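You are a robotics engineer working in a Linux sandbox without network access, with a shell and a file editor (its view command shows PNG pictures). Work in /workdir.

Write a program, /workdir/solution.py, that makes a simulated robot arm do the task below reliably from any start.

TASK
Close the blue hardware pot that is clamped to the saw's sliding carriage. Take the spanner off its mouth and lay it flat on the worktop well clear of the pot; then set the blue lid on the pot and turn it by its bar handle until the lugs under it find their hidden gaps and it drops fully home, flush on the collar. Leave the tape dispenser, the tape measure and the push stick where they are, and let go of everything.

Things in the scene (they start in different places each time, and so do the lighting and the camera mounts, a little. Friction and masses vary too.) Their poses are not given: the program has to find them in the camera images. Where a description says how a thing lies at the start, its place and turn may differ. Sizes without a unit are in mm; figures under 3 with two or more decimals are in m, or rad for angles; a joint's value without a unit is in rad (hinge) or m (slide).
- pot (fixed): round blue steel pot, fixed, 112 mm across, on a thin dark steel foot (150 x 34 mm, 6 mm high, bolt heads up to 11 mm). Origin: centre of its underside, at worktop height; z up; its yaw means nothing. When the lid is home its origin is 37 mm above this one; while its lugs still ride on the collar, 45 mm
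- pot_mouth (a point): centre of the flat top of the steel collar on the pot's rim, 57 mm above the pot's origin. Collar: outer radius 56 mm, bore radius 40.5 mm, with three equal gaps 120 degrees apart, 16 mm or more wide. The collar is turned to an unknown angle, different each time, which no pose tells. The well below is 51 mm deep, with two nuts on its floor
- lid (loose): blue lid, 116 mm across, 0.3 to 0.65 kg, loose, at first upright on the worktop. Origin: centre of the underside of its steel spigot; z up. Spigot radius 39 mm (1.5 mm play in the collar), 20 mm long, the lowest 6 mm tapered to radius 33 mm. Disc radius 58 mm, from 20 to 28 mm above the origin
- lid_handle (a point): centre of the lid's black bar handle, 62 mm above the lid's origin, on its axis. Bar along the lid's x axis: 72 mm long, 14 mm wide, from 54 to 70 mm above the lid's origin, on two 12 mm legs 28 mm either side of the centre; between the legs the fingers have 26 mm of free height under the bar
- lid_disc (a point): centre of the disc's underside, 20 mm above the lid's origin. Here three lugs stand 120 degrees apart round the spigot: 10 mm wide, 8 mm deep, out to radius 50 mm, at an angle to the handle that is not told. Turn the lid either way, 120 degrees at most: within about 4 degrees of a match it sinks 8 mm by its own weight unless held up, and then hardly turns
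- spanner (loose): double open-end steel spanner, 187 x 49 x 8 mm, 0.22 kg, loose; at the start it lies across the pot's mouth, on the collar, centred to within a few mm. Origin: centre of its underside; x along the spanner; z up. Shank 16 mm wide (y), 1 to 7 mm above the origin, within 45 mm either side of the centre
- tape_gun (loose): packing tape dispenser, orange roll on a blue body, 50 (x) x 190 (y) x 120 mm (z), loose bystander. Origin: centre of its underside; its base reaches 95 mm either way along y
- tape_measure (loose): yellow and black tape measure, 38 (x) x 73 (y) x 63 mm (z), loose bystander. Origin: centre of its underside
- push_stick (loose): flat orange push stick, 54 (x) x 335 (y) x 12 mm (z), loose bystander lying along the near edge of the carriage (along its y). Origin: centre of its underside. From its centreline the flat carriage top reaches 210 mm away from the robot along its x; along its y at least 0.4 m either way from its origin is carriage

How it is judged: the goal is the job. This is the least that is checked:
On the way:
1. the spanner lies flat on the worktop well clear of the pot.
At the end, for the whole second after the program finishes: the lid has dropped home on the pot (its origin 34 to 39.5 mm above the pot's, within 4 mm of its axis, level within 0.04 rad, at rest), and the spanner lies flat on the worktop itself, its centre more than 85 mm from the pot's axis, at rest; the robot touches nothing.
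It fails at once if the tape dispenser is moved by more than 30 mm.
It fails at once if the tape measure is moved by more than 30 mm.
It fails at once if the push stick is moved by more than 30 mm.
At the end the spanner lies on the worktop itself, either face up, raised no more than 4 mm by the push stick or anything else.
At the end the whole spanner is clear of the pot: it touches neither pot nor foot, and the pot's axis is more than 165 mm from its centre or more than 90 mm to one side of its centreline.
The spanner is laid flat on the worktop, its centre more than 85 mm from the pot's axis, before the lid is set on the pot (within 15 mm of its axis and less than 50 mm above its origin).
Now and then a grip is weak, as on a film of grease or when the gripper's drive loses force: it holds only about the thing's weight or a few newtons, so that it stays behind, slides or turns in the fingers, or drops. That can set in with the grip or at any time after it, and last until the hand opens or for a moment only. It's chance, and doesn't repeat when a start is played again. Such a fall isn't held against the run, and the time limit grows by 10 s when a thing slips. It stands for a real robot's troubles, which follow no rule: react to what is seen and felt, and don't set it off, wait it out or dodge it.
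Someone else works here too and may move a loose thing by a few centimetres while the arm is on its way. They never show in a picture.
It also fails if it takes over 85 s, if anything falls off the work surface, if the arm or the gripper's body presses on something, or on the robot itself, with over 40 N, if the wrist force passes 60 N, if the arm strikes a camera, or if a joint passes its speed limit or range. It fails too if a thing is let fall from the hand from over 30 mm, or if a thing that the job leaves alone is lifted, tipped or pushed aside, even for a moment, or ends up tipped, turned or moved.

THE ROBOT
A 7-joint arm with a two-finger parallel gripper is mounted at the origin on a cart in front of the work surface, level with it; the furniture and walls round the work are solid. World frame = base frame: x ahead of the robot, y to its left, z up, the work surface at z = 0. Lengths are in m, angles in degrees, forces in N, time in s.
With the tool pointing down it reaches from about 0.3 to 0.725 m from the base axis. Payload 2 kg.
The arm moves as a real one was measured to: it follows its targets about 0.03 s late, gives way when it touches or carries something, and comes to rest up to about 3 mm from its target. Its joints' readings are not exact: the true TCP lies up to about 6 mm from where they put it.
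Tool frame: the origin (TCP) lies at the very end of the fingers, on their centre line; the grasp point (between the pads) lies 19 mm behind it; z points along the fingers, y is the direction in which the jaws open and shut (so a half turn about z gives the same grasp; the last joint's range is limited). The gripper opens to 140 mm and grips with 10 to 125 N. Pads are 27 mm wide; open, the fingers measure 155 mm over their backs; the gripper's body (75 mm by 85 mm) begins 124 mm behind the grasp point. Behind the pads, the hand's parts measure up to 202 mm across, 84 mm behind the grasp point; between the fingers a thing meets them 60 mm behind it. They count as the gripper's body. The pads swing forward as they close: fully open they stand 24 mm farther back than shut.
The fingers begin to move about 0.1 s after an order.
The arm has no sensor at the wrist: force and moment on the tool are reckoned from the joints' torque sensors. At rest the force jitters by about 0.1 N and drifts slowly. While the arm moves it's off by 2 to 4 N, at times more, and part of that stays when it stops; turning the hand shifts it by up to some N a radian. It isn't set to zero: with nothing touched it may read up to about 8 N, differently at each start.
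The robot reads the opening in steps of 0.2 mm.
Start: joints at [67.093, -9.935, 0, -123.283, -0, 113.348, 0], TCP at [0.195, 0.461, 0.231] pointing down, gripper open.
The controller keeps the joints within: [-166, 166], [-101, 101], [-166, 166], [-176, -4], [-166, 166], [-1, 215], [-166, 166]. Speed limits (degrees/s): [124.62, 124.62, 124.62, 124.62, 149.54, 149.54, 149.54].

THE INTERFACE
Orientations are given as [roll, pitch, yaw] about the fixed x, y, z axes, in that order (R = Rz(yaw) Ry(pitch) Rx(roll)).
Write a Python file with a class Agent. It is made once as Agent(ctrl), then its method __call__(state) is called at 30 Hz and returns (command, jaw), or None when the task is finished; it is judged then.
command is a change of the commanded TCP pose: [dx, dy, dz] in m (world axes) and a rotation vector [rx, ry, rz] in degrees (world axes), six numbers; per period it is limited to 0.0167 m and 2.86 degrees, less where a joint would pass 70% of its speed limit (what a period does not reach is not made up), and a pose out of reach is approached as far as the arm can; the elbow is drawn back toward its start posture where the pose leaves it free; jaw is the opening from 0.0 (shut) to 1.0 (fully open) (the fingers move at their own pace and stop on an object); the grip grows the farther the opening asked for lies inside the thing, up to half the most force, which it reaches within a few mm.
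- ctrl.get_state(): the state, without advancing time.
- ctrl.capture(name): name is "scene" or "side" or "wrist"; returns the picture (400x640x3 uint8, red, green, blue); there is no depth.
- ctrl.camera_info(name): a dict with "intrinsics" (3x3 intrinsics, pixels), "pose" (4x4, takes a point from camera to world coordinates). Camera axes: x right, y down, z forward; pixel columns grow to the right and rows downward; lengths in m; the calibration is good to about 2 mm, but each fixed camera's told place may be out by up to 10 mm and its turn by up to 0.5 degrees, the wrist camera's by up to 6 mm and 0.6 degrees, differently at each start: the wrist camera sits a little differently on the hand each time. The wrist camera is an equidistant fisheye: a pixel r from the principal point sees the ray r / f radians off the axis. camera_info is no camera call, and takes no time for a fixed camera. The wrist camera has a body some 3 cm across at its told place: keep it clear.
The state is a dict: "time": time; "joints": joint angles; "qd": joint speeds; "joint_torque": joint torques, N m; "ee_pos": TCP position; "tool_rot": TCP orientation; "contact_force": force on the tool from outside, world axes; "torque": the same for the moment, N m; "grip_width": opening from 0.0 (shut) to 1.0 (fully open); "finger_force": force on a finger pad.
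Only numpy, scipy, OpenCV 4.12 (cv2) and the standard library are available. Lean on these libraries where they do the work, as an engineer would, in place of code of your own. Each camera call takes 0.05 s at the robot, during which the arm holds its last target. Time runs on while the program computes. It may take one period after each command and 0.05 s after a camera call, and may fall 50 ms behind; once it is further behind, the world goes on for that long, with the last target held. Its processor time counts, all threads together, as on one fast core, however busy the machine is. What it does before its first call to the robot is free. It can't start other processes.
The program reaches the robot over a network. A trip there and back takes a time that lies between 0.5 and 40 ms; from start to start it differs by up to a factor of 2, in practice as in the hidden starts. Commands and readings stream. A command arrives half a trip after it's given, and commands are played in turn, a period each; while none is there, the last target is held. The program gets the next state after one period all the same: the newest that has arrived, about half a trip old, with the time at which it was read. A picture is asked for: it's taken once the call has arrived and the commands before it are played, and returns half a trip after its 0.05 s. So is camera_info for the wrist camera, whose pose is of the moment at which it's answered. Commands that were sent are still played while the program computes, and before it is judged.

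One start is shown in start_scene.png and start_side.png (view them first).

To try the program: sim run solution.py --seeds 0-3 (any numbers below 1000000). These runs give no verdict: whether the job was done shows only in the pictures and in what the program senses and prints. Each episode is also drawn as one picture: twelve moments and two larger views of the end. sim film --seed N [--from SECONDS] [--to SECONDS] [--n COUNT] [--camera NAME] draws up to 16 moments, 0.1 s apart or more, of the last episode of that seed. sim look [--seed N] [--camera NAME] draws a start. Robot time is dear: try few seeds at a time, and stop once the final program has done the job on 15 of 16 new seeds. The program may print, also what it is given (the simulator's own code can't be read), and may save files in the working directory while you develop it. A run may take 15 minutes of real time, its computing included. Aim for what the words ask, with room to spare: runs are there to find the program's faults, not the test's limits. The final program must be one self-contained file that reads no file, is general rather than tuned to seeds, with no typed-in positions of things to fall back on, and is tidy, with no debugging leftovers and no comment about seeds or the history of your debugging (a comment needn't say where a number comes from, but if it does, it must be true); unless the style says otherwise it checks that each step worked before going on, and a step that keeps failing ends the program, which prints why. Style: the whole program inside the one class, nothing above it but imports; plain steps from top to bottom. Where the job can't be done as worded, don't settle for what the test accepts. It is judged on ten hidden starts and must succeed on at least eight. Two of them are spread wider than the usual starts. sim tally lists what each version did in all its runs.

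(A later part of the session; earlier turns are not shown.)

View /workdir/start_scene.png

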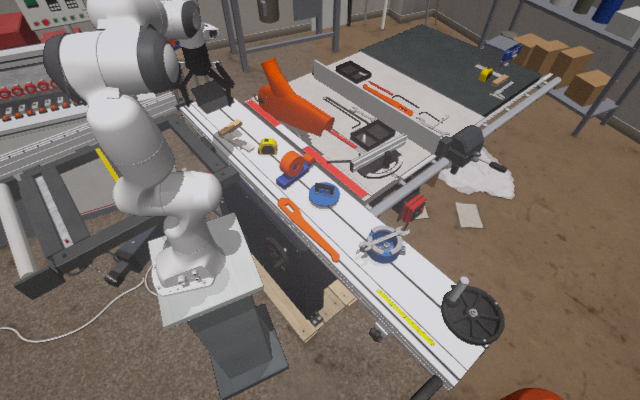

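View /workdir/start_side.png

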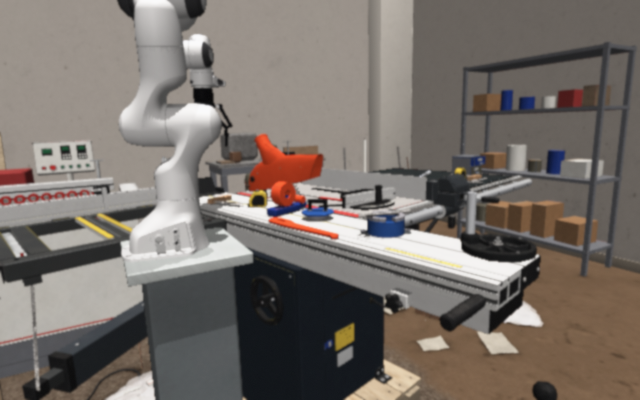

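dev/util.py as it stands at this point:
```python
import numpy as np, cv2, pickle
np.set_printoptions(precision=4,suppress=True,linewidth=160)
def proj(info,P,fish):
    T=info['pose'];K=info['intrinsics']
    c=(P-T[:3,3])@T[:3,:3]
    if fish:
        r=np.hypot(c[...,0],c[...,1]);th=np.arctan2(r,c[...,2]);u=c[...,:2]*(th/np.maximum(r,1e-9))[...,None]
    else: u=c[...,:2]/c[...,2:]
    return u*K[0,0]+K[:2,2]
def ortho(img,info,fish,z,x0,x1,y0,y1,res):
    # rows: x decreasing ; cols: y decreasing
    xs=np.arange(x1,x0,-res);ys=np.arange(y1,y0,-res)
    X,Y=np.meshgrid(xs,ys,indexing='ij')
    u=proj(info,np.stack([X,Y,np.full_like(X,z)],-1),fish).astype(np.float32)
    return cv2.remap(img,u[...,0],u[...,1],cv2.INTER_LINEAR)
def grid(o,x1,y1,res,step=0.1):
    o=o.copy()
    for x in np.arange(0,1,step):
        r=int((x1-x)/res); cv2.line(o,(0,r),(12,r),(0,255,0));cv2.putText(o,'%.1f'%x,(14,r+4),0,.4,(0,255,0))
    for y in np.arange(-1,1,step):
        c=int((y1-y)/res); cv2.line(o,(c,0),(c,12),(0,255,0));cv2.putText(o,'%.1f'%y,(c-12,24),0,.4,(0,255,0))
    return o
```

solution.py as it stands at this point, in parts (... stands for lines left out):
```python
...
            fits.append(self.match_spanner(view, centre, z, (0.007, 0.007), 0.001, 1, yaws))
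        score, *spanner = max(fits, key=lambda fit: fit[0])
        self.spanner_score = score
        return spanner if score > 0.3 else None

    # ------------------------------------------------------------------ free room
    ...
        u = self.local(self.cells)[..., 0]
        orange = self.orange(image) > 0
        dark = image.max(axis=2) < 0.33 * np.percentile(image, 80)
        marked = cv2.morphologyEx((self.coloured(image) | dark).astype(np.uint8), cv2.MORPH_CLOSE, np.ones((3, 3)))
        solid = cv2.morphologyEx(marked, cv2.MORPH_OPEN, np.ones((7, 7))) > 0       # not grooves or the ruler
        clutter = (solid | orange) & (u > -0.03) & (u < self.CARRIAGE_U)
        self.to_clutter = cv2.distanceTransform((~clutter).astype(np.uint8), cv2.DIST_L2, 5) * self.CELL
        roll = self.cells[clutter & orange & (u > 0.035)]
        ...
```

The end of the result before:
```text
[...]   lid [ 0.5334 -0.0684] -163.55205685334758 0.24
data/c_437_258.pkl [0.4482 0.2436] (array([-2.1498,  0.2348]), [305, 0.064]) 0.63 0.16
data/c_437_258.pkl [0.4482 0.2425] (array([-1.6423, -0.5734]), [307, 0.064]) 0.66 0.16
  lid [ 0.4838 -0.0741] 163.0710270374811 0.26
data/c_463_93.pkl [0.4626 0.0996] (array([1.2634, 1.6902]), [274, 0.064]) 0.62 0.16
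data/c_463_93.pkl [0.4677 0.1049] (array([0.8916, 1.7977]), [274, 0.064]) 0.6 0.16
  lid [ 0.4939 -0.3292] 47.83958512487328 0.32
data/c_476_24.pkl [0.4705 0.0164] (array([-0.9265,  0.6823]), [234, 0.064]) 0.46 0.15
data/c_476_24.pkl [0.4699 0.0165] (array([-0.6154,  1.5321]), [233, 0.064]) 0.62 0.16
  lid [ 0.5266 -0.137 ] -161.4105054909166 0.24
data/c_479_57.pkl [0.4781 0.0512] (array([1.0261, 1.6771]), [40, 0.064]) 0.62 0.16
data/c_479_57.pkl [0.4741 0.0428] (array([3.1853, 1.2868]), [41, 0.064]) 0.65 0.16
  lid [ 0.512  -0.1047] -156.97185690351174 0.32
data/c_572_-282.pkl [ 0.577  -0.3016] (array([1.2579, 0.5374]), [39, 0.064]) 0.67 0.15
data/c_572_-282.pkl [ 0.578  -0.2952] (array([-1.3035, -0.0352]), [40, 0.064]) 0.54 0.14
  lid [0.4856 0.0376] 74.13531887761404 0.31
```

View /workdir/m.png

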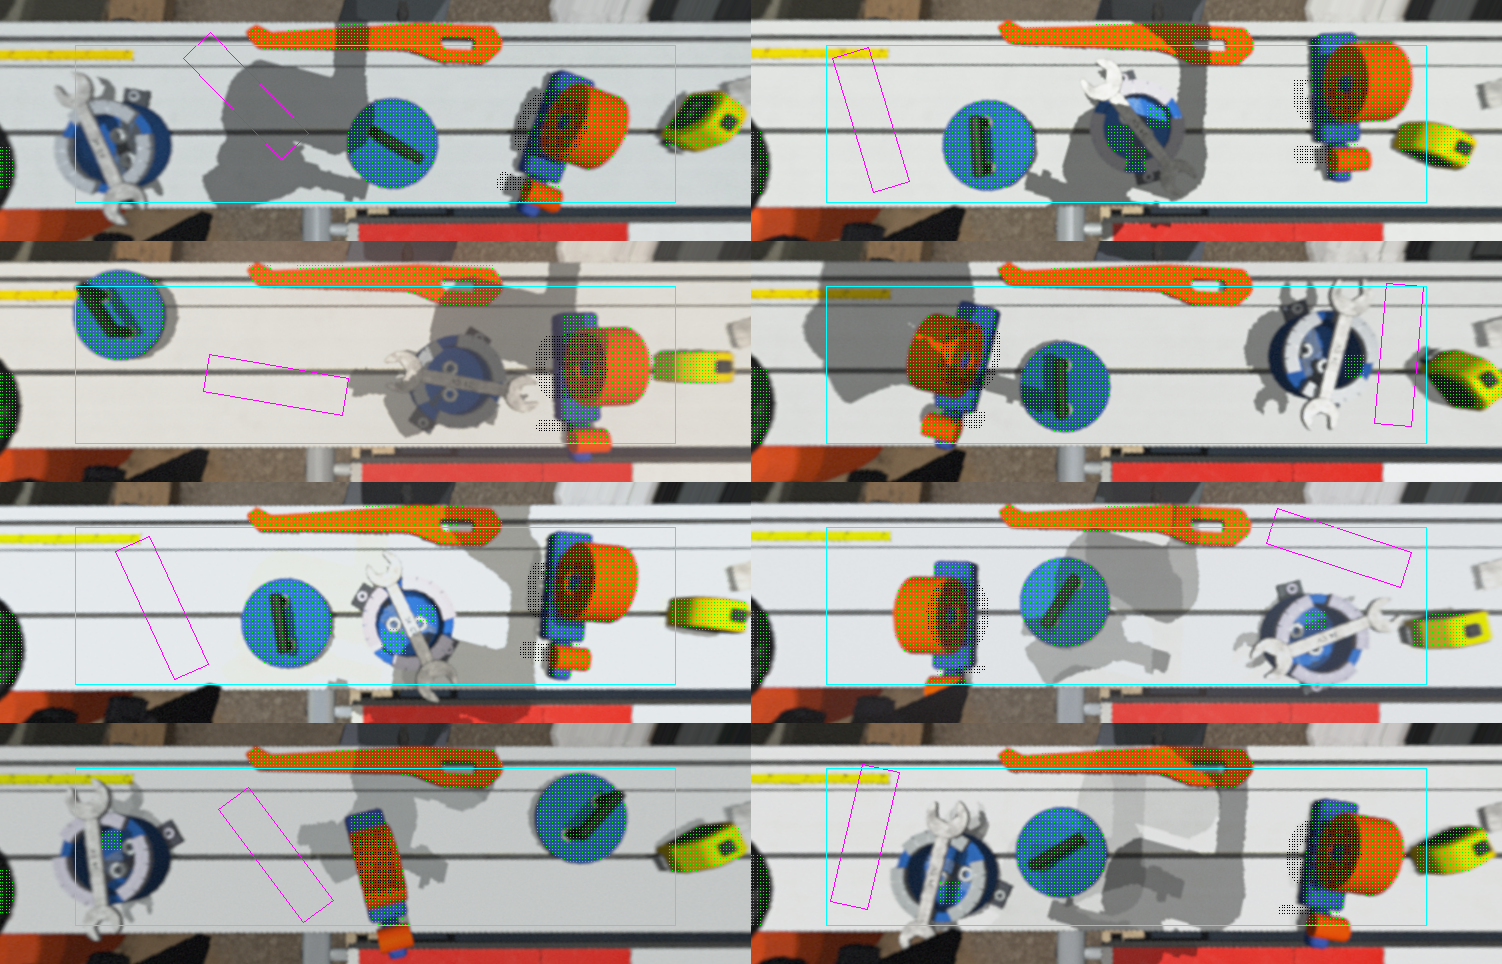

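```bash
cd /workdir; python3 - <<'E'
s=open('solution.py').read()
s=s.replace("""        marked = cv2.morphologyEx((self.coloured(image) | dark).astype(np.uint8), cv2.MORPH_CLOSE, np.ones((3, 3)))
        solid = cv2.morphologyEx(marked, cv2.MORPH_OPEN, np.ones((7, 7))) > 0       # not grooves or the ruler
        clutter = (solid | orange) &""","""        marked = (self.coloured(image) | dark).astype(np.uint8)
        solid = cv2.morphologyEx(marked, cv2.MORPH_OPEN, np.ones((5, 5))) > 0       # not grooves or the ruler
        clutter = (solid | orange | (self.blue(image) > 0.9)) &""")
s=s.replace("score > 0.3 else","score > 0.33 else")
open('solution.py','w').write(s)
E
cat > dev/wrap.py <<'E'

import pickle
_A=Agent
class Agent(_A):
    def __init__(s,c):
        s.log=[];s.pics=[];super().__init__(c)
    def __call__(s,st):
        s.log.append(dict(st,cmd=s.target.copy(),yaw=s.yaw,op=s.opening))
        try: r=super().__call__(st)
        except Exception:
            s.dump(); raise
        if r is None or len(s.log)%300==0: s.dump(r is None)
        return r
    def dump(s,say=True):
        if not say: return
        n='/workdir/dev/data/r_%d_%d.pkl'%(s.pot[0]*1000,s.pot[1]*1000);print(n)
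        pickle.dump((s.log,s.pics,{k:v for k,v in s.__dict__.items() if k not in('ctrl','steps','log','pics')}),open(n,'wb'))
    def picture(s):
        v=yield from super().picture()
        s.pics.append((s.state['time'],v[0],v[1].copy()));return v
    def match_spanner(s,*a):
        r=super().match_spanner(*a)
        if a[5]==1: s.say('  . spanner %.2f %s %s %s'%(r[0],r[1].round(4),r[2],r[3]))
        return r
    def choose_spot(s):
        r=super().choose_spot();s.say('  . spot %s room %.3f camerr %s zerr %s depth %.4f pot uv %s'%(r,s.room(r[0][None],r[1])[0],s.camera_error.round(4),s.z_error,s.grip_depth,s.local(s.pot).round(3)));return r
    def lower(s,z,f,**k):
        r=yield from super().lower(z,f,**k)
        if r: s.say('  . touch %s aim %.4f F %s w %.1f'%(s.position.round(4),z,s.state['contact_force'].round(1),s.state['grip_width']*140))
        return r
E
cat > dev/go.sh <<'E'
cd /workdir; cat solution.py dev/wrap.py $2 > dev/w.py; sim run dev/w.py --seeds $1
E
sh dev/go.sh 0-1
```

```text
seed 0: ran (44.78 s, 0.23 s of it while the program computed)
  peaks (forces smoothed over 0.04 s; joint_speed as a share of its limit): {'wrist_N': 11.88, 'joint_speed': 0.5}
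  printed:
      7.5 s    . spanner 0.34 [ 0.6191 -0.246 ] 433 0.007
      7.5 s    . spanner 0.51 [ 0.5769 -0.2951] 39 0.064
     10.8 s    . touch [ 0.5771 -0.2942  0.0674] aim 0.0390 F [2.2 1.7 7.5] w 0.0
     14.2 s    . spot (array([ 0.480615 , -0.1760759]), np.float64(59.00000000000002)) room 0.047 camerr [-0.0032 -0.001 ] zerr 0.003423583583517741 depth 0.0088 pot uv [ 0.128 -0.323]
     19.4 s    . touch [ 0.4804 -0.1751  0.0027] aim -0.0086 F [-0.1  2.2  5.5] w 12.4
     22.6 s    . spanner 0.52 [ 0.48   -0.1757] 59 0.007
     34.6 s    . touch [ 0.5759 -0.2986  0.0952] aim 0.0742 F [-2.6  3.2  8. ] w 11.2
     37.3 s  turned 39 deg, sank 7.9 mm
     41.4 s    . touch [ 0.5764 -0.299   0.1102] aim 0.1024 F [4.1 0.6 4.1] w -0.0
     41.4 s  the bar stands -0.2 mm from its home height
     43.5 s  done: the lid is home and the spanner lies clear
    /workdir/dev/data/r_575_-298.pkl
seed 1: ran (46.99 s, 0.24 s of it while the program computed)
  peaks (forces smoothed over 0.04 s; joint_speed as a share of its limit): {'wrist_N': 17.0, 'joint_speed': 0.57}
  printed:
      7.0 s    . spanner 0.32 [0.4186 0.1376] 67 0.007
      7.0 s    . spanner 0.58 [0.4658 0.1062] 275 0.064
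     10.1 s    . touch [0.4661 0.1062 0.0651] aim 0.0390 F [-1.7 -0.8  9.2] w 0.0
     13.5 s    . spot (array([ 0.5511226 , -0.09920797]), np.float64(95.00000000000001)) room 0.051 camerr [-0.0028  0.0035] zerr 0.0011127804921279563 depth 0.0084 pot uv [0.124 0.103]
     19.3 s    . touch [ 0.5513 -0.0988  0.0091] aim -0.0109 F [ 1.3 -1.6  5.7] w 11.8
     19.3 s  the spanner has turned in the fingers: pressing it flat
     23.5 s    . spanner 0.58 [ 0.553  -0.1003] 276 0.007
     36.0 s    . touch [0.4646 0.1038 0.0907] aim 0.0716 F [-4.5 -2.2  8.3] w 11.5
     39.4 s  turned 61 deg, sank 8.0 mm
     43.5 s    . touch [0.4645 0.1039 0.109 ] aim 0.1001 F [-8.  -1.2  7.6] w 0.0
     43.5 s  the bar stands +0.9 mm from its home height
     45.6 s  done: the lid is home and the spanner lies clear
    /workdir/dev/data/r_463_103.pkl
seed 0 drawn, picture: /workdir/pics/film_18_0.png
seed 1 drawn, picture: /workdir/pics/film_18_1.png
2 run
```

View /workdir/pics/film_18_1.png

```bash
cd /workdir/dev; cat > show.py <<'E'
from util import *
import sys
l,p,d=pickle.load(open(sys.argv[1],'rb'))
a,b=float(sys.argv[2]),float(sys.argv[3]);k=int(sys.argv[4]) if len(sys.argv)>4 else 1
for s in [s for s in l if a<s['time']<b][::k]: print('%.2f'%s['time'],(s['ee_pos']*1000).round(1),((s['ee_pos']-s['cmd'])*1000).round(1),'yaw %.1f %.1f'%(s['yaw'],(s['tool_rot'][2]-s['yaw']+180)%360-180),s['contact_force'].round(1),s['torque'].round(2),'w %.1f %.1f ff %.0f'%(s['op']*1000,s['grip_width']*140,s['finger_force']))
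E
python3 show.py data/r_463_103.pkl 11.5 21.5 3; echo; python3 show.py data/r_463_103.pkl 34.5 40 2
```

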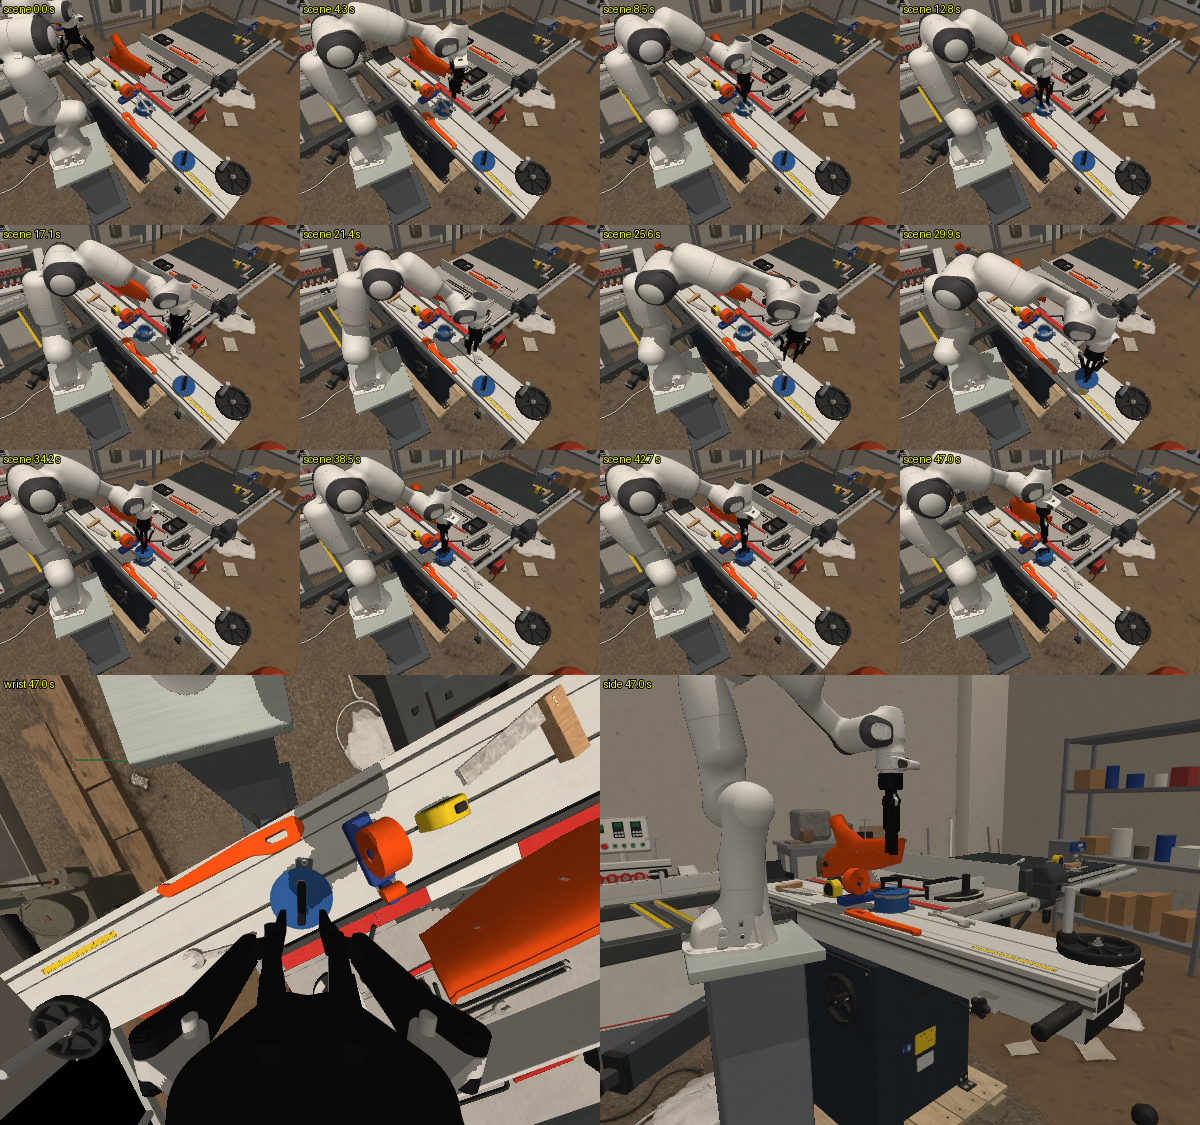

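```text
11.51 [466.6 106.4  73.2] [1.3 0.2 0.1] yaw 95.0 -0.1 [ 2.9 -0.6 -1.6] [-0.13 -0.09 -0.23] w 40.0 40.0 ff 0
11.61 [466.6 106.4  73.2] [1.3 0.1 0.6] yaw 95.0 -0.1 [ 2.7 -0.5 -1.6] [-0.14 -0.08 -0.24] w 40.0 40.0 ff 0
11.71 [466.5 106.4  73.1] [1.2 0.1 1.4] yaw 95.0 -0.1 [ 2.8 -0.7 -1.7] [-0.15 -0.09 -0.23] w 40.0 40.0 ff 0
11.81 [465.9 106.2  72.4] [ 0.6 -0.1  2.1] yaw 95.0 -0.1 [ 1.7 -0.8 -1.4] [-0.14 -0.05 -0.16] w 40.0 40.0 ff 0
11.91 [465.4 106.1  70.9] [ 0.1 -0.2  2.3] yaw 95.0 -0.1 [ 2.3 -0.4 -0.9] [-0.1  -0.06 -0.2 ] w 40.0 40.0 ff 0
12.01 [465.7 106.   68.9] [ 0.4 -0.2  2.1] yaw 95.0 -0.1 [ 2.2 -0.6 -0.4] [-0.05 -0.09 -0.18] w 40.0 40.0 ff 0
12.11 [465.6 106.   66.9] [ 0.3 -0.2  1.9] yaw 95.0 -0.1 [ 1.7 -0.6  0.1] [ 0.01 -0.08 -0.15] w 40.0 40.0 ff 0
12.21 [465.6 106.   65.2] [ 0.3 -0.2  2. ] yaw 95.0 -0.1 [2.1 0.1 0.2] [ 0.03 -0.1  -0.17] w 40.0 40.0 ff 0
12.31 [465.6 106.   63.5] [ 0.3 -0.2  2.1] yaw 95.0 -0.1 [ 1.5 -0.   1.4] [ 0.11 -0.09 -0.13] w 40.0 40.0 ff 0
12.41 [465.6 106.   61.7] [ 0.3 -0.2  2.1] yaw 95.0 -0.1 [ 1.3 -0.2  0.8] [ 0.07 -0.08 -0.13] w 40.0 40.0 ff 0
12.51 [465.6 106.   59.8] [ 0.3 -0.2  2. ] yaw 95.0 -0.1 [1.3 0.6 1.9] [ 0.19 -0.11 -0.09] w 40.0 40.0 ff 0
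12.61 [465.6 106.   58.1] [ 0.3 -0.2  1.9] yaw 95.0 -0.1 [1.2 1.  1.4] [ 0.17 -0.1  -0.09] w 40.0 40.0 ff 0
12.71 [465.7 106.   56.7] [ 0.4 -0.2  0.6] yaw 95.0 -0.1 [1.  0.8 0.9] [ 0.13 -0.07 -0.06] w 40.0 40.0 ff 0
12.81 [465.8 106.   56.6] [ 0.5 -0.2  0.5] yaw 95.0 -0.1 [0.5 0.8 0.8] [ 0.12 -0.07 -0.03] w 31.0 40.0 ff 0
12.91 [465.8 106.   56.6] [ 0.5 -0.2  0.5] yaw 95.0 -0.1 [1.1 0.7 0.9] [ 0.1  -0.09 -0.07] w 22.0 33.3 ff 0
13.01 [465.8 106.   56.6] [ 0.5 -0.2  0.5] yaw 95.0 -0.1 [1.  0.4 0.8] [ 0.09 -0.08 -0.08] w 13.0 24.3 ff 0
13.11 [465.9 106.1  56.6] [ 0.6 -0.1  0.5] yaw 95.0 -0.1 [1.9 0.4 1.6] [ 0.08 -0.4  -0.25] w 4.0 15.5 ff 12
13.21 [466.3 106.4  56.8] [1.  0.2 0.7] yaw 95.0 -0.1 [ 1.1 -0.1  1.1] [ 0.03 -0.23 -0.07] w 0.0 11.8 ff 63
13.31 [466.3 106.4  56.8] [1.1 0.2 0.7] yaw 95.0 -0.1 [1.3 0.3 1. ] [ 0.11 -0.23 -0.09] w 0.0 11.8 ff 63
13.41 [466.3 106.4  56.8] [1.  0.2 0.7] yaw 95.0 -0.1 [1.3 0.2 1. ] [ 0.11 -0.22 -0.08] w 0.0 11.8 ff 63
13.51 [466.3 106.4  56.8] [1.  0.2 0.6] yaw 95.0 -0.1 [1.3 0.4 1.2] [ 0.13 -0.21 -0.1 ] w 0.0 11.8 ff 63
13.61 [466.4 106.4  56.9] [ 1.1  0.2 -1.9] yaw 95.0 -0.1 [1.  0.3 0.3] [ 0.1  -0.08 -0.11] w 0.0 11.8 ff 63
13.71 [466.6 106.4  58.4] [ 1.3  0.1 -7.5] yaw 95.0 -0.1 [ 1.5  1.1 -4.2] [ 0.02 -0.14 -0.1 ] w 0.0 11.8 ff 63
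13.81 [466.9 106.3  66.5] [  1.6   0.1 -11.3] yaw 95.0 -0.1 [ 2.1  0.2 -4.7] [-0.05 -0.09 -0.16] w 0.0 11.8 ff 63
13.91 [467.4 106.6  82.4] [  2.1   0.4 -11.8] yaw 95.0 -0.1 [ 1.6 -0.4 -5. ] [-0.16 -0.06 -0.11] w 0.0 11.8 ff 63
14.01 [467.3 106.8 101.9] [  2.    0.6 -11.1] yaw 95.0 -0.1 [ 2.3 -0.  -3.7] [-0.09 -0.08 -0.18] w 0.0 11.8 ff 63
14.11 [467.  106.8 121.2] [ 1.7  0.5 -8.2] yaw 95.0 -0.1 [ 2.4 -0.9 -2.7] [-0.13 -0.08 -0.2 ] w 0.0 11.8 ff 63
14.21 [466.7 106.7 136.6] [ 1.4  0.5 -4.8] yaw 95.0 -0.1 [ 2.4  0.6 -2.7] [-0.12 -0.06 -0.19] w 0.0 11.8 ff 63
14.31 [466.4 106.7 145.6] [ 1.1  0.4 -2.8] yaw 95.0 -0.1 [ 1.2 -0.1 -2.9] [-0.13 -0.03 -0.11] w 0.0 11.8 ff 63
14.41 [466.3 106.7 149.7] [ 1.   0.4 -1.3] yaw 95.0 -0.1 [ 1.   0.4 -3. ] [-0.09 -0.04 -0.08] w 0.0 11.8 ff 63
14.51 [466.2 106.6 150.2] [ 0.9  0.4 -0.9] yaw 95.0 -0.1 [ 1.2  0.5 -4.6] [-0.16 -0.04 -0.08] w 0.0 11.8 ff 63
14.61 [466.2 106.5 150.2] [ 0.7  0.8 -0.9] yaw 95.0 -0.1 [ 1.1  0.7 -4.4] [-0.13 -0.03 -0.08] w 0.0 11.8 ff 63
14.71 [466.4 105.7 150.2] [-0.7  3.8 -0.9] yaw 95.0 -0.1 [ 1.7  1.6 -3.3] [ 0.06 -0.03 -0.15] w 0.0 11.8 ff 63
14.81 [467.6 100.8 150.2] [-3.   7.3 -0.9] yaw 95.0 -0.1 [ 0.9  2.4 -3.2] [ 0.17  0.03 -0.1 ] w 0.0 11.8 ff 63
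14.91 [471.7  90.  150.5] [-4.3  9.4 -0.6] yaw 95.0 -0.2 [-0.8  2.5 -2. ] [0.2  0.04 0.03] w 0.0 11.8 ff 63
15.01 [478.6  74.  150.4] [-4.7 10.9 -0.7] yaw 95.0 -0.2 [ 0.6  0.7 -2.9] [ 0.07 -0.01 -0.08] w 0.0 11.8 ff 63
15.11 [487.   54.3 150.1] [-5.3 12.8 -1. ] yaw 95.0 -0.2 [ 0.9  0.1 -1.5] [ 0.18 -0.05 -0.12] w 0.0 11.8 ff 63
15.21 [496.7  31.1 150. ] [-5.2 12.3 -1.1] yaw 95.0 -0.3 [ 0.7  0.9 -3.5] [-0.04 -0.02 -0.07] w 0.0 11.8 ff 63
15.31 [506.4   6.9 150. ] [-5.  11.  -1.2] yaw 95.0 -0.3 [ 1.1  0.6 -3.5] [-0.09 -0.04 -0.07] w 0.0 11.8 ff 63
15.41 [515.9 -16.2 150. ] [-5.1 10.8 -1.2] yaw 95.0 -0.2 [ 1.6  1.5 -2.5] [ 0.04 -0.07 -0.1 ] w 0.0 11.8 ff 63
15.51 [525.2 -39.  149.9] [-5.  10.3 -1.2] yaw 95.0 -0.2 [ 1.   0.8 -3.9] [-0.11 -0.03 -0.07] w 0.0 11.8 ff 63
15.61 [534.2 -60.9 149.8] [-4.   7.4 -1.3] yaw 95.0 -0.2 [ 1.6  0.2 -3.3] [-0.16 -0.09 -0.1 ] w 0.0 11.8 ff 63
15.71 [541.6 -78.7 149.6] [-2.6  4.1 -1.5] yaw 95.0 -0.2 [ 1.9 -0.6 -3.1] [-0.23 -0.13 -0.12] w 0.0 11.8 ff 63
15.81 [546.9 -90.  149.6] [-1.5  2.6 -1.5] yaw 95.0 -0.2 [ 2.2  0.1 -3.7] [-0.22 -0.11 -0.14] w 0.0 11.8 ff 63
15.91 [550.1 -96.9 149.8] [-0.4  1.1 -1.3] yaw 95.0 -0.1 [ 0.9  1.5 -3.4] [-0.12 -0.07 -0.01] w 0.0 11.8 ff 63
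16.01 [ 551.5 -100.4  149.9] [ 0.3 -1.2 -1.2] yaw 95.0 -0.1 [ 0.8 -0.9 -1.9] [-0.1  -0.1  -0.04] w 0.0 11.8 ff 63
16.11 [ 551.5 -100.1  149.9] [ 0.4 -0.9 -1.2] yaw 95.0 -0.1 [ 0.6 -0.9 -2. ] [ 0.02 -0.03 -0.07] w 0.0 11.8 ff 63
16.21 [551.7 -98.7 149.9] [ 0.6  0.5 -1.2] yaw 95.0 0.0 [ 0.9 -0.1 -2.2] [ 0.04 -0.07 -0.07] w 0.0 11.8 ff 63
16.31 [551.7 -99.  149.8] [0.5 0.2 0. ] yaw 95.0 0.0 [ 1.   0.3 -2.7] [-0.02 -0.07 -0.09] w 0.0 11.8 ff 63
16.41 [551.  -99.4 148.9] [-0.1 -0.2  2.4] yaw 95.0 -0.0 [ 1.5 -0.7 -1.3] [-0.01 -0.1  -0.13] w 0.0 11.8 ff 63
16.51 [550.3 -99.1 144.9] [-0.8  0.2  3.8] yaw 95.0 -0.0 [ 1.1 -0.4 -1.4] [ 0.01 -0.04 -0.12] w 0.0 11.8 ff 63
16.61 [550.5 -99.  138. ] [-0.6  0.2  4.2] yaw 95.0 0.0 [ 1.3  0.8 -1.3] [ 0.08 -0.09 -0.08] w 0.0 11.8 ff 63
16.71 [550.4 -99.2 129.4] [-0.7 -0.   3.6] yaw 95.0 -0.0 [ 1.3  0.  -1.3] [ 0.09 -0.1  -0.1 ] w 0.0 11.8 ff 63
16.81 [550.4 -99.3 121.1] [-0.7 -0.1  3.3] yaw 95.0 -0.1 [ 0.3 -0.5 -2.2] [-0.01 -0.06 -0.04] w 0.0 11.8 ff 63
16.91 [550.5 -99.2 113.3] [-0.7 -0.   3.5] yaw 95.0 -0.1 [ 1.7 -0.6 -2.9] [-0.06 -0.08 -0.16] w 0.0 11.8 ff 63
17.01 [550.4 -99.2 105.5] [-0.7  0.   3.8] yaw 95.0 -0.1 [ 1.6 -0.2 -1.7] [ 0.05 -0.1  -0.14] w 0.0 11.8 ff 63
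17.11 [550.4 -99.3  97.5] [-0.7 -0.1  3.7] yaw 95.0 -0.1 [ 1.6  0.6 -1.9] [ 0.04 -0.09 -0.13] w 0.0 11.8 ff 63
17.21 [550.4 -99.3  89.4] [-0.7 -0.1  3.6] yaw 95.0 -0.1 [ 1.3  1.1 -2.2] [ 0.02 -0.07 -0.1 ] w 0.0 11.8 ff 63
17.31 [550.4 -99.2  81.4] [-0.7 -0.   3.6] yaw 95.0 -0.1 [ 2.4 -0.1 -3.1] [-0.07 -0.09 -0.19] w 0.0 11.8 ff 63
17.41 [550.4 -99.2  73.5] [-0.7 -0.   3.7] yaw 95.0 -0.1 [ 1.  -0.3 -1.5] [ 0.06 -0.09 -0.1 ] w 0.0 11.8 ff 63
17.51 [550.3 -99.3  65.5] [-0.8 -0.1  3.7] yaw 95.0 -0.1 [ 1.6 -0.9 -2.7] [-0.05 -0.09 -0.15] w 0.0 11.8 ff 63
17.61 [550.3 -99.2  57.5] [-0.8 -0.   3.7] yaw 95.0 -0.1 [ 1.2  0.1 -2.1] [ 0.01 -0.07 -0.11] w 0.0 11.8 ff 63
17.71 [550.4 -99.2  49.5] [-0.8 -0.   3.7] yaw 95.0 -0.1 [ 1.1  1.2 -2.3] [ 0.03 -0.08 -0.08] w 0.0 11.8 ff 63
17.81 [550.3 -99.2  41.5] [-0.8 -0.   3.7] yaw 95.0 -0.1 [ 1.2 -0.  -0.9] [ 0.11 -0.09 -0.1 ] w 0.0 11.8 ff 63
17.91 [550.3 -99.2  33.6] [-0.8 -0.   3.4] yaw 95.0 -0.1 [ 0.9 -0.2 -1.9] [ 0.03 -0.07 -0.08] w 0.0 11.8 ff 63
18.01 [550.4 -99.2  26.2] [-0.7 -0.   1.7] yaw 95.0 -0.1 [ 1.2  0.4 -2.5] [ 0.03 -0.06 -0.09] w 0.0 11.8 ff 63
18.11 [550.6 -99.3  21.1] [-0.5 -0.1  0.8] yaw 95.0 -0.1 [ 2.4 -0.7 -1.8] [ 0.05 -0.12 -0.21] w 0.0 11.8 ff 63
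18.21 [550.7 -99.3  18.2] [-0.4 -0.1  0.9] yaw 95.0 -0.1 [ 1.6 -1.4 -1.4] [ 0.06 -0.12 -0.15] w 0.0 11.8 ff 63
18.31 [550.7 -99.2  16. ] [-0.4  0.   0.9] yaw 95.0 -0.1 [ 1.7 -1.3 -1.9] [-0.   -0.09 -0.16] w 0.0 11.8 ff 63
18.41 [550.8 -99.1  14.3] [-0.3  0.1 -0.8] yaw 95.0 -0.1 [ 1.2 -0.2 -1.8] [ 0.08 -0.09 -0.11] w 0.0 11.8 ff 63
18.51 [551.  -98.9  14.2] [-0.1  0.3 -0.9] yaw 95.0 -0.1 [ 0.4 -0.1 -1.9] [ 0.03 -0.05 -0.06] w 0.0 11.8 ff 63
18.61 [551.  -98.8  14.2] [-0.1  0.4 -0.6] yaw 95.0 -0.1 [ 1.  -0.1 -1.9] [ 0.02 -0.08 -0.09] w 0.0 11.8 ff 63
18.71 [551.  -98.6  14.2] [-0.1  0.6  0.1] yaw 95.0 -0.1 [ 1.4 -0.5 -1.9] [ 0.02 -0.09 -0.11] w 0.0 11.8 ff 63
18.81 [551.  -98.5  13.9] [-0.1  0.7  1. ] yaw 95.0 -0.1 [ 1.7 -0.4 -1.9] [-0.01 -0.08 -0.14] w 0.0 11.8 ff 63
18.91 [551.  -98.5  12.8] [-0.1  0.7  1.6] yaw 95.0 -0.1 [ 1.4 -1.7  0. ] [ 0.05  0.04 -0.13] w 0.0 11.8 ff 63
19.01 [551.1 -98.6  11.7] [-0.   0.6  2.3] yaw 95.0 -0.1 [ 1.1 -2.1  1.9] [ 0.13  0.13 -0.11] w 0.0 11.8 ff 63
19.11 [551.1 -98.7  10.8] [0.  0.5 3.2] yaw 95.0 -0.1 [ 0.9 -2.2  3. ] [ 0.15  0.26 -0.09] w 0.0 11.8 ff 63
19.21 [551.3 -98.8   9.8] [0.2 0.5 4. ] yaw 95.0 -0.1 [ 0.3 -1.6  5.4] [ 0.27  0.35 -0.05] w 0.0 11.8 ff 63
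19.31 [551.3 -98.8   9.1] [0.2 0.4 3.3] yaw 95.0 -0.1 [ 1.3 -1.6  5.7] [ 0.33  0.43 -0.09] w 0.0 11.8 ff 63
19.41 [551.4 -98.8   9.1] [0.3 0.4 3.3] yaw 95.0 -0.1 [ 1.5 -1.7  5.9] [ 0.28  0.44 -0.13] w 0.0 11.8 ff 63
19.51 [551.4 -98.8   9.1] [0.3 0.4 3.6] yaw 95.0 -0.1 [ 1.5 -1.9  5.9] [ 0.3   0.43 -0.12] w 0.0 11.8 ff 63
19.61 [551.4 -98.8   9.1] [0.3 0.4 4.3] yaw 95.0 -0.1 [ 1.3 -1.9  6. ] [ 0.26  0.42 -0.12] w 0.0 11.8 ff 63
19.71 [551.4 -98.8   8.6] [0.3 0.4 5.1] yaw 95.0 -0.1 [ 0.4 -2.2  6.9] [ 0.31  0.49 -0.06] w 0.0 11.8 ff 63
19.81 [551.5 -98.9   7.7] [0.4 0.4 5.8] yaw 95.0 -0.1 [-0.1 -2.5  8.3] [ 0.4   0.62 -0.02] w 0.0 11.8 ff 64
19.91 [551.8 -98.9   6.6] [0.7 0.3 6.5] yaw 95.0 -0.1 [ 0.8 -1.8  9.2] [ 0.38  0.49 -0.04] w 0.0 11.8 ff 64
20.01 [552.2 -99.1   5.2] [1.1 0.1 6.9] yaw 95.0 -0.1 [-2.1 -0.9 12.4] [0.66 1.36 0.01] w 0.0 11.8 ff 64
20.11 [552.2 -99.    5.1] [1.1 0.2 8.6] yaw 95.0 -0.0 [-1.1 -1.6 14.4] [0.42 0.92 0.01] w 0.0 11.8 ff 64
20.21 [552.2 -99.1   5.1] [1.  0.1 9. ] yaw 95.0 -0.0 [-1.6 -1.5 16.4] [ 0.47  1.07 -0.01] w 0.0 11.8 ff 64
20.31 [552.2 -99.1   5.1] [1.1 0.1 5.8] yaw 95.0 -0.0 [-1.8 -1.4 15. ] [ 0.47  1.14 -0.02] w 0.0 11.8 ff 64
20.41 [552.4 -99.1   5.4] [1.3 0.2 1.4] yaw 95.0 0.0 [-0.1 -1.1  7.3] [ 0.44  0.59 -0.01] w 0.0 11.8 ff 64
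20.51 [552.6 -98.9   7. ] [1.5 0.3 1.5] yaw 95.0 0.0 [ 0.5 -1.4  3.5] [ 0.16  0.37 -0.03] w 0.0 11.8 ff 63
20.61 [552.5 -98.8   7.7] [1.4 0.4 2.1] yaw 95.0 0.0 [ 1.9 -1.9  2.7] [ 0.13  0.06 -0.16] w 6.0 11.8 ff 63
20.71 [552.4 -98.8   7.6] [1.3 0.4 2. ] yaw 95.0 -0.0 [ 1.8 -2.2  3.4] [ 0.19  0.04 -0.16] w 15.0 11.8 ff 63
20.81 [552.4 -98.8   7.6] [1.3 0.4 2. ] yaw 95.0 -0.0 [ 1.7 -2.3  3.7] [ 0.25  0.07 -0.15] w 24.0 13.5 ff 44
20.91 [551.7 -98.6   6.9] [0.6 0.6 1.3] yaw 95.0 -0.0 [ 1.4 -0.6 -0.5] [-0.07 -0.06 -0.13] w 33.0 21.7 ff 0
21.01 [551.3 -98.2   6.1] [0.2 1.  0.6] yaw 95.0 -0.0 [ 2.5  0.  -0.1] [ 0.02 -0.12 -0.2 ] w 40.0 30.7 ff 0
21.11 [551.6 -98.3   6.2] [0.5 0.9 0.7] yaw 95.0 -0.0 [ 2.1 -1.1 -0. ] [-0.04 -0.09 -0.18] w 40.0 39.2 ff 0
21.21 [551.6 -98.5   6.2] [0.5 0.7 0.7] yaw 95.0 -0.0 [ 2.9 -1.2 -0.6] [-0.11 -0.09 -0.25] w 40.0 40.0 ff 0
21.31 [551.6 -98.5   6.2] [ 0.4  0.8 -1. ] yaw 95.0 -0.0 [ 2.6 -0.7 -0.5] [-0.05 -0.08 -0.24] w 40.0 40.0 ff 0
21.41 [552.5 -98.6   7.6] [ 1.4  0.6 -6.4] yaw 95.0 -0.0 [ 2.3 -0.3 -1.7] [-0.02 -0.09 -0.18] w 40.0 40.0 ff 0

34.53 [463.2 103.4 109.6] [-1.9  0.3 -1.3] yaw 48.9 0.0 [-1.4 -2.6 -5.6] [-0.07 -0.   -0.11] w 0.0 11.5 ff 61
34.60 [463.3 103.5 108.5] [-1.7  0.4 -1.2] yaw 48.9 0.0 [-1.2 -2.4 -4.9] [-0.02 -0.05 -0.11] w 0.0 11.5 ff 61
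34.67 [463.3 103.5 107.3] [-1.7  0.4 -1.2] yaw 48.9 0.0 [-1.6 -2.5 -5.7] [-0.05 -0.01 -0.11] w 0.0 11.5 ff 61
34.73 [463.2 103.5 105.9] [-1.8  0.4 -1.4] yaw 48.9 0.0 [-1.4 -2.4 -6.7] [-0.11  0.07 -0.12] w 0.0 11.5 ff 61
34.80 [463.2 103.4 104.6] [-1.9  0.3 -1.5] yaw 48.9 0.0 [-0.1 -2.9 -6. ] [-0.08 -0.01 -0.19] w 0.0 11.5 ff 61
34.87 [463.2 103.4 103.5] [-1.9  0.3 -1.4] yaw 48.9 -0.0 [-0.2 -1.8 -6.2] [-0.05  0.01 -0.13] w 0.0 11.5 ff 61
34.93 [463.3 103.5 102.4] [-1.8  0.3 -1.3] yaw 48.9 0.0 [-0.5 -2.9 -5.6] [-0.08 -0.02 -0.18] w 0.0 11.5 ff 61
35.00 [463.3 103.5 101.2] [-1.8  0.4 -1.3] yaw 48.9 0.0 [-1.1 -2.6 -4.5] [-0.02 -0.09 -0.12] w 0.0 11.5 ff 61
35.07 [463.2 103.5 100. ] [-1.8  0.3 -1.3] yaw 48.9 0.0 [-1.  -1.9 -5.2] [-0.03 -0.04 -0.09] w 0.0 11.5 ff 61
35.13 [463.2 103.4  98.8] [-1.8  0.3 -1.3] yaw 48.9 0.0 [-1.4 -1.  -4.8] [ 0.02 -0.07  0.  ] w 0.0 11.5 ff 61
35.20 [463.2 103.5  97.6] [-1.8  0.3 -1.3] yaw 48.9 0.0 [-1.3 -1.6 -5.1] [ 0.01 -0.03 -0.05] w 0.0 11.5 ff 61
35.27 [463.2 103.4  96.4] [-1.8  0.3 -1.3] yaw 48.9 -0.0 [-1.2 -2.4 -5.8] [-0.05  0.   -0.12] w 0.0 11.5 ff 61
35.33 [463.2 103.4  95.2] [-1.8  0.3 -1.3] yaw 48.9 -0.0 [-1.2 -2.9 -5.5] [-0.05 -0.01 -0.16] w 0.0 11.5 ff 61
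35.40 [463.2 103.5  94. ] [-1.8  0.3 -1.3] yaw 48.9 0.0 [-2.1 -3.1 -6.1] [-0.1   0.05 -0.13] w 0.0 11.5 ff 61
35.47 [463.2 103.5  92.8] [-1.8  0.3 -1.3] yaw 48.9 0.0 [-2.1 -2.7 -5. ] [-0.04 -0.03 -0.1 ] w 0.0 11.5 ff 61
35.53 [463.2 103.5  91.6] [-1.8  0.3 -1.3] yaw 48.9 0.0 [-1.6 -2.5 -5.7] [-0.05  0.01 -0.1 ] w 0.0 11.5 ff 61
35.60 [463.6 103.5  91.1] [-1.5  0.4 -0.6] yaw 48.9 0.0 [-1.8 -2.9 -3.4] [-0.04  0.07 -0.11] w 0.0 11.5 ff 61
35.67 [464.1 103.6  90.9] [-1.   0.4  0.4] yaw 48.9 -0.0 [-2.2 -2.3 -0.7] [-0.05  0.22 -0.09] w 0.0 11.5 ff 62
35.73 [464.2 103.6  90.9] [-0.8  0.5  1.6] yaw 48.9 0.0 [-2.7 -2.6  0.4] [-0.07  0.19 -0.07] w 0.0 11.5 ff 62
35.80 [464.5 103.7  90.8] [-0.6  0.6  2.7] yaw 48.9 -0.0 [-3.4 -2.2  3.6] [-0.02  0.28 -0.08] w 0.0 11.5 ff 62
35.87 [464.6 103.8  90.7] [-0.5  0.6  3.8] yaw 48.9 -0.0 [-4.1 -1.9  6.1] [-0.09  0.59 -0.03] w 0.0 11.5 ff 62
35.93 [464.6 103.7  90.7] [-0.5  0.6  4.4] yaw 48.9 -0.0 [-4.5 -2.2  8.4] [-0.09  0.79 -0.04] w 0.0 11.5 ff 62
36.00 [464.6 103.8  90.7] [-0.5  0.6  4.4] yaw 48.9 -0.0 [-4.5 -2.2  8.3] [-0.11  0.76 -0.04] w 0.0 11.5 ff 62
36.07 [464.6 103.7  90.7] [-0.5  0.6  4.4] yaw 48.6 0.2 [-4.5 -2.1  8.1] [-0.11  0.77  0.03] w 0.0 11.5 ff 62
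36.13 [464.7 103.8  90.7] [-0.4  0.6  4.4] yaw 47.9 0.6 [-4.4 -2.6  7.5] [-0.13  0.78  0.05] w 0.0 11.5 ff 62
36.20 [464.8 103.7  90.7] [-0.3  0.6  4.4] yaw 46.8 0.8 [-4.6 -1.8  7.6] [-0.08  0.71  0.12] w 0.0 11.5 ff 62
36.27 [464.9 103.7  90.7] [-0.2  0.6  4.4] yaw 45.3 1.1 [-4.5 -2.2  8.4] [-0.04  0.66  0.08] w 0.0 11.5 ff 62
36.33 [464.9 103.8  90.7] [-0.2  0.6  4.4] yaw 43.4 1.3 [-4.9 -2.9  7.3] [ 0.06  0.92 -0.01] w 0.0 11.5 ff 62
36.40 [464.8 104.1  90.7] [-0.3  1.   4.4] yaw 41.4 1.4 [-4.7 -2.9  8.3] [ 0.04  0.95 -0.05] w 0.0 11.5 ff 62
36.47 [464.7 104.3  90.7] [-0.4  1.2  4.4] yaw 39.4 1.4 [-6.9 -2.8  9.8] [ 0.06  1.44 -0.01] w 0.0 11.5 ff 63
36.53 [464.6 104.4  90.7] [-0.5  1.2  4.4] yaw 37.4 1.4 [-6.2 -1.9 10.1] [0.03 1.62 0.04] w 0.0 11.5 ff 63
36.60 [464.5 104.4  90.7] [-0.5  1.3  4.4] yaw 35.4 1.4 [-6.4 -3.2 11.9] [ 0.03  1.6  -0.05] w 0.0 11.5 ff 63
36.67 [464.5 104.3  90.7] [-0.6  1.2  4.4] yaw 33.4 1.4 [-8.  -3.  11.8] [-0.03  1.66  0.01] w 0.0 11.5 ff 63
36.73 [464.5 104.1  90.7] [-0.6  1.   4.4] yaw 31.4 1.4 [-7.8 -3.  12.2] [-0.05  1.59  0.02] w 0.0 11.5 ff 63
36.80 [464.5 104.   90.7] [-0.5  0.9  4.4] yaw 29.4 1.4 [-7.5 -3.2 10.3] [-0.13  1.62 -0.02] w 0.0 11.5 ff 63
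36.87 [464.5 103.9  90.7] [-0.5  0.8  4.4] yaw 27.4 1.3 [-7.1 -3.6 10.4] [-0.12  1.2  -0.07] w 0.0 11.5 ff 63
36.93 [464.6 103.8  90.7] [-0.4  0.7  4.4] yaw 25.4 1.3 [-4.8 -2.7  9.3] [-0.1   0.74 -0.05] w 0.0 11.5 ff 63
37.00 [464.8 103.7  90.7] [-0.3  0.6  4.4] yaw 23.4 1.3 [-5.3 -3.8  7.9] [-0.14  0.64 -0.13] w 0.0 11.5 ff 62
37.07 [464.8 103.8  90.7] [-0.3  0.7  4.4] yaw 21.4 1.3 [-6.2 -2.   9.2] [ 0.13  0.91 -0.04] w 0.0 11.5 ff 62
37.13 [464.7 104.3  90.7] [-0.4  1.1  4.4] yaw 19.4 1.3 [-6.9 -2.   6.9] [-0.01  1.11 -0.04] w 0.0 11.5 ff 63
37.20 [464.6 104.4  90.7] [-0.5  1.3  4.4] yaw 17.4 1.3 [-7.  -1.9  8.5] [ 0.17  1.41 -0.05] w 0.0 11.5 ff 63
37.27 [464.5 104.6  90.7] [-0.5  1.4  4.4] yaw 15.4 1.4 [-8.6 -1.7 10.5] [ 0.11  1.58 -0.03] w 0.0 11.5 ff 63
37.33 [464.5 104.5  90.6] [-0.6  1.4  4.3] yaw 13.4 1.4 [-9.2 -2.3 11.5] [ 0.09  1.68 -0.08] w 0.0 11.5 ff 63
37.40 [464.4 104.5  90.7] [-0.6  1.3  4.4] yaw 11.4 1.4 [-8.2 -1.7 10.3] [ 0.09  1.77 -0.  ] w 0.0 11.5 ff 63
37.47 [464.4 104.4  90.6] [-0.7  1.3  4.4] yaw 9.4 1.4 [-9.  -2.4 12. ] [ 0.1   1.65 -0.09] w 0.0 11.5 ff 63
37.53 [464.4 104.5  90.7] [-0.7  1.3  4.4] yaw 7.4 1.4 [-9.7 -2.1 12.1] [ 0.03  1.6  -0.08] w 0.0 11.5 ff 63
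37.60 [464.4 104.4  90.7] [-0.7  1.3  4.4] yaw 5.4 1.4 [-9.4 -2.4 10.4] [ 0.06  1.39 -0.12] w 0.0 11.5 ff 63
37.67 [464.4 104.3  90.6] [-0.7  1.2  4.3] yaw 3.4 1.3 [-7.4 -2.5  7.2] [ 0.04  0.89 -0.18] w 0.0 11.5 ff 62
37.73 [464.6 104.1  90.7] [-0.4  1.   4.4] yaw 1.4 1.3 [-6.6 -1.1  6.7] [-0.05  0.7  -0.06] w 0.0 11.5 ff 62
37.80 [464.8 104.   90.6] [-0.3  0.8  4.3] yaw -0.6 1.3 [-7.5 -1.3  7.1] [ 0.13  0.82 -0.17] w 0.0 11.5 ff 62
37.87 [464.7 104.3  90.4] [-0.4  1.1  4.1] yaw -2.6 1.3 [-6.6 -0.9  5.3] [ 0.02  0.61 -0.15] w 0.0 11.5 ff 62
37.93 [464.5 104.4  89.6] [-0.5  1.3  3.3] yaw -4.6 1.3 [-3.9 -0.2 -2.3] [ 0.42 -0.03 -0.24] w 0.0 11.5 ff 61
38.00 [462.7 103.7  85.6] [-2.4  0.6 -0.2] yaw -6.0 0.6 [-4.1 -2.7 -5.6] [-0.05  0.15 -0.39] w 0.0 11.5 ff 61
38.07 [462.5 103.4  83.3] [-2.5  0.3 -1.5] yaw -6.8 0.5 [-4.6 -1.1 -1.4] [ 0.08 -0.03 -0.28] w 0.0 11.5 ff 61
38.13 [464.3 103.9  83.9] [-0.8  0.8  0.1] yaw -7.6 0.5 [-4.1 -1.  -4.8] [ 0.14 -0.06 -0.28] w 0.0 11.5 ff 61
38.20 [463.8 103.9  82.9] [-1.3  0.8  0.1] yaw -8.4 0.5 [-7.  -1.9  1.9] [ 0.09  0.49 -0.27] w 0.0 11.5 ff 62
38.27 [464.3 104.3  83. ] [-0.7  1.2  1.2] yaw -9.2 0.5 [-4.1 -0.5 -1. ] [ 0.33  0.14 -0.18] w 0.0 11.5 ff 61
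38.33 [464.5 104.6  82.9] [-0.6  1.5  2.1] yaw -10.0 0.6 [-6.4 -1.9  0.9] [ 0.32  0.42 -0.31] w 0.0 11.5 ff 62
38.40 [464.4 104.8  82.8] [-0.6  1.7  3. ] yaw -10.8 0.6 [-7.  -2.7  3.1] [ 0.28  0.59 -0.35] w 0.0 11.5 ff 62
38.47 [464.3 105.   82.7] [-0.7  1.8  3.9] yaw -11.6 0.6 [-9.1 -1.6  7.2] [ 0.23  1.13 -0.11] w 0.0 11.5 ff 62
38.53 [464.2 105.   82.7] [-0.9  1.9  4.4] yaw -12.4 0.8 [-11.7  -1.   12.3] [0.17 1.87 0.11] w 0.0 11.5 ff 63
38.60 [463.8 105.1  82.7] [-1.2  2.   4.4] yaw -13.2 0.9 [-11.5  -0.8  11.7] [0.1  1.89 0.35] w 0.0 11.5 ff 63
38.67 [463.8 105.   82.7] [-1.3  1.9  4.4] yaw -14.0 1.1 [-11.2  -0.5  12.9] [0.11 1.86 0.69] w 0.0 11.5 ff 64
38.73 [463.6 104.8  82.7] [-1.5  1.7  4.4] yaw -14.8 1.2 [-11.9  -1.6  13.4] [-0.08  2.04  0.85] w 0.0 11.5 ff 64
38.80 [463.2 104.2  82.7] [-1.9  1.1  4.4] yaw -15.6 1.3 [-11.8  -1.2  12.1] [0.09 2.03 0.99] w 0.0 11.5 ff 65
38.87 [463.1 104.2  82.7] [-1.9  1.   4.4] yaw -15.5 0.8 [-12.2  -2.   12. ] [-0.02  2.23  1.09] w 0.0 11.5 ff 67
38.93 [463.1 104.2  82.7] [-1.9  1.   4.4] yaw -15.2 0.5 [-11.7  -2.3  12. ] [-0.13  2.13  1.06] w 0.0 11.5 ff 66
39.00 [463.1 104.1  82.7] [-1.9  1.   4.4] yaw -14.7 0.4 [-11.9  -2.6  11.9] [-0.17  2.09  0.86] w 0.0 11.5 ff 65
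39.07 [463.1 104.1  82.7] [-1.9  1.   4.4] yaw -14.3 0.3 [-12.   -1.7  12.2] [-0.05  2.17  0.74] w 0.0 11.5 ff 64
39.13 [463.1 104.1  82.7] [-2.   1.   4.4] yaw -13.9 0.2 [-12.2  -1.   12.7] [-0.1   2.14  0.61] w 0.0 11.5 ff 63
39.20 [463.1 104.1  82.7] [-1.9  0.9  4.4] yaw -13.4 0.0 [-12.5  -1.4  12.5] [-0.12  2.13  0.37] w 0.0 11.5 ff 63
39.27 [463.1 104.1  82.7] [-1.9  0.9  4.4] yaw -13.0 -0.1 [-12.6  -1.4  11.7] [-0.11  2.12  0.14] w 0.0 11.5 ff 63
39.33 [463.2 104.   82.7] [-1.9  0.9  4.4] yaw -12.6 -0.2 [-11.8  -1.4  11.5] [-0.1   1.95 -0.03] w 0.0 11.5 ff 63
39.40 [463.2 104.   82.7] [-1.9  0.9  4.4] yaw -12.4 -0.2 [-11.6  -1.7  10.8] [-0.07  1.77 -0.2 ] w 0.0 11.5 ff 63
39.47 [463.2 104.   82.7] [-1.9  0.8  3.6] yaw -12.3 -0.1 [-11.6  -1.5  10.1] [-0.02  1.64 -0.23] w 0.0 11.5 ff 63
39.53 [463.2 104.   82.8] [-1.9  0.8  2. ] yaw -12.3 -0.1 [-10.5  -1.4   7.9] [-0.01  1.32 -0.21] w 0.0 11.5 ff 62
39.60 [463.3 104.   82.9] [-1.8  0.8  0.5] yaw -12.3 -0.1 [-9.2 -1.2  4.2] [ 0.04  1.01 -0.18] w 0.0 11.5 ff 62
39.67 [463.4 104.   83. ] [-1.7  0.9 -0.2] yaw -12.3 -0.1 [-8.6 -0.6  1.7] [ 0.12  0.9  -0.16] w 0.0 11.5 ff 62
39.73 [463.4 104.   83.1] [-1.7  0.8 -0.1] yaw -12.3 -0.1 [-8.6 -0.6  1.3] [ 0.1   0.86 -0.18] w 0.0 11.5 ff 62
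39.80 [463.4 104.   83. ] [-1.7  0.8 -0.2] yaw -12.3 -0.1 [-8.6 -0.6  1.3] [ 0.1   0.88 -0.18] w 6.0 11.5 ff 62
39.87 [463.4 104.   83.1] [-1.6  0.9 -0.1] yaw -12.3 -0.1 [-8.8 -0.8  1.3] [ 0.08  0.87 -0.18] w 12.0 11.5 ff 62
39.93 [463.4 104.   83.1] [-1.7  0.9 -0.1] yaw -12.3 -0.1 [-8.7 -0.8  1.2] [ 0.09  0.86 -0.19] w 18.0 11.5 ff 62
```

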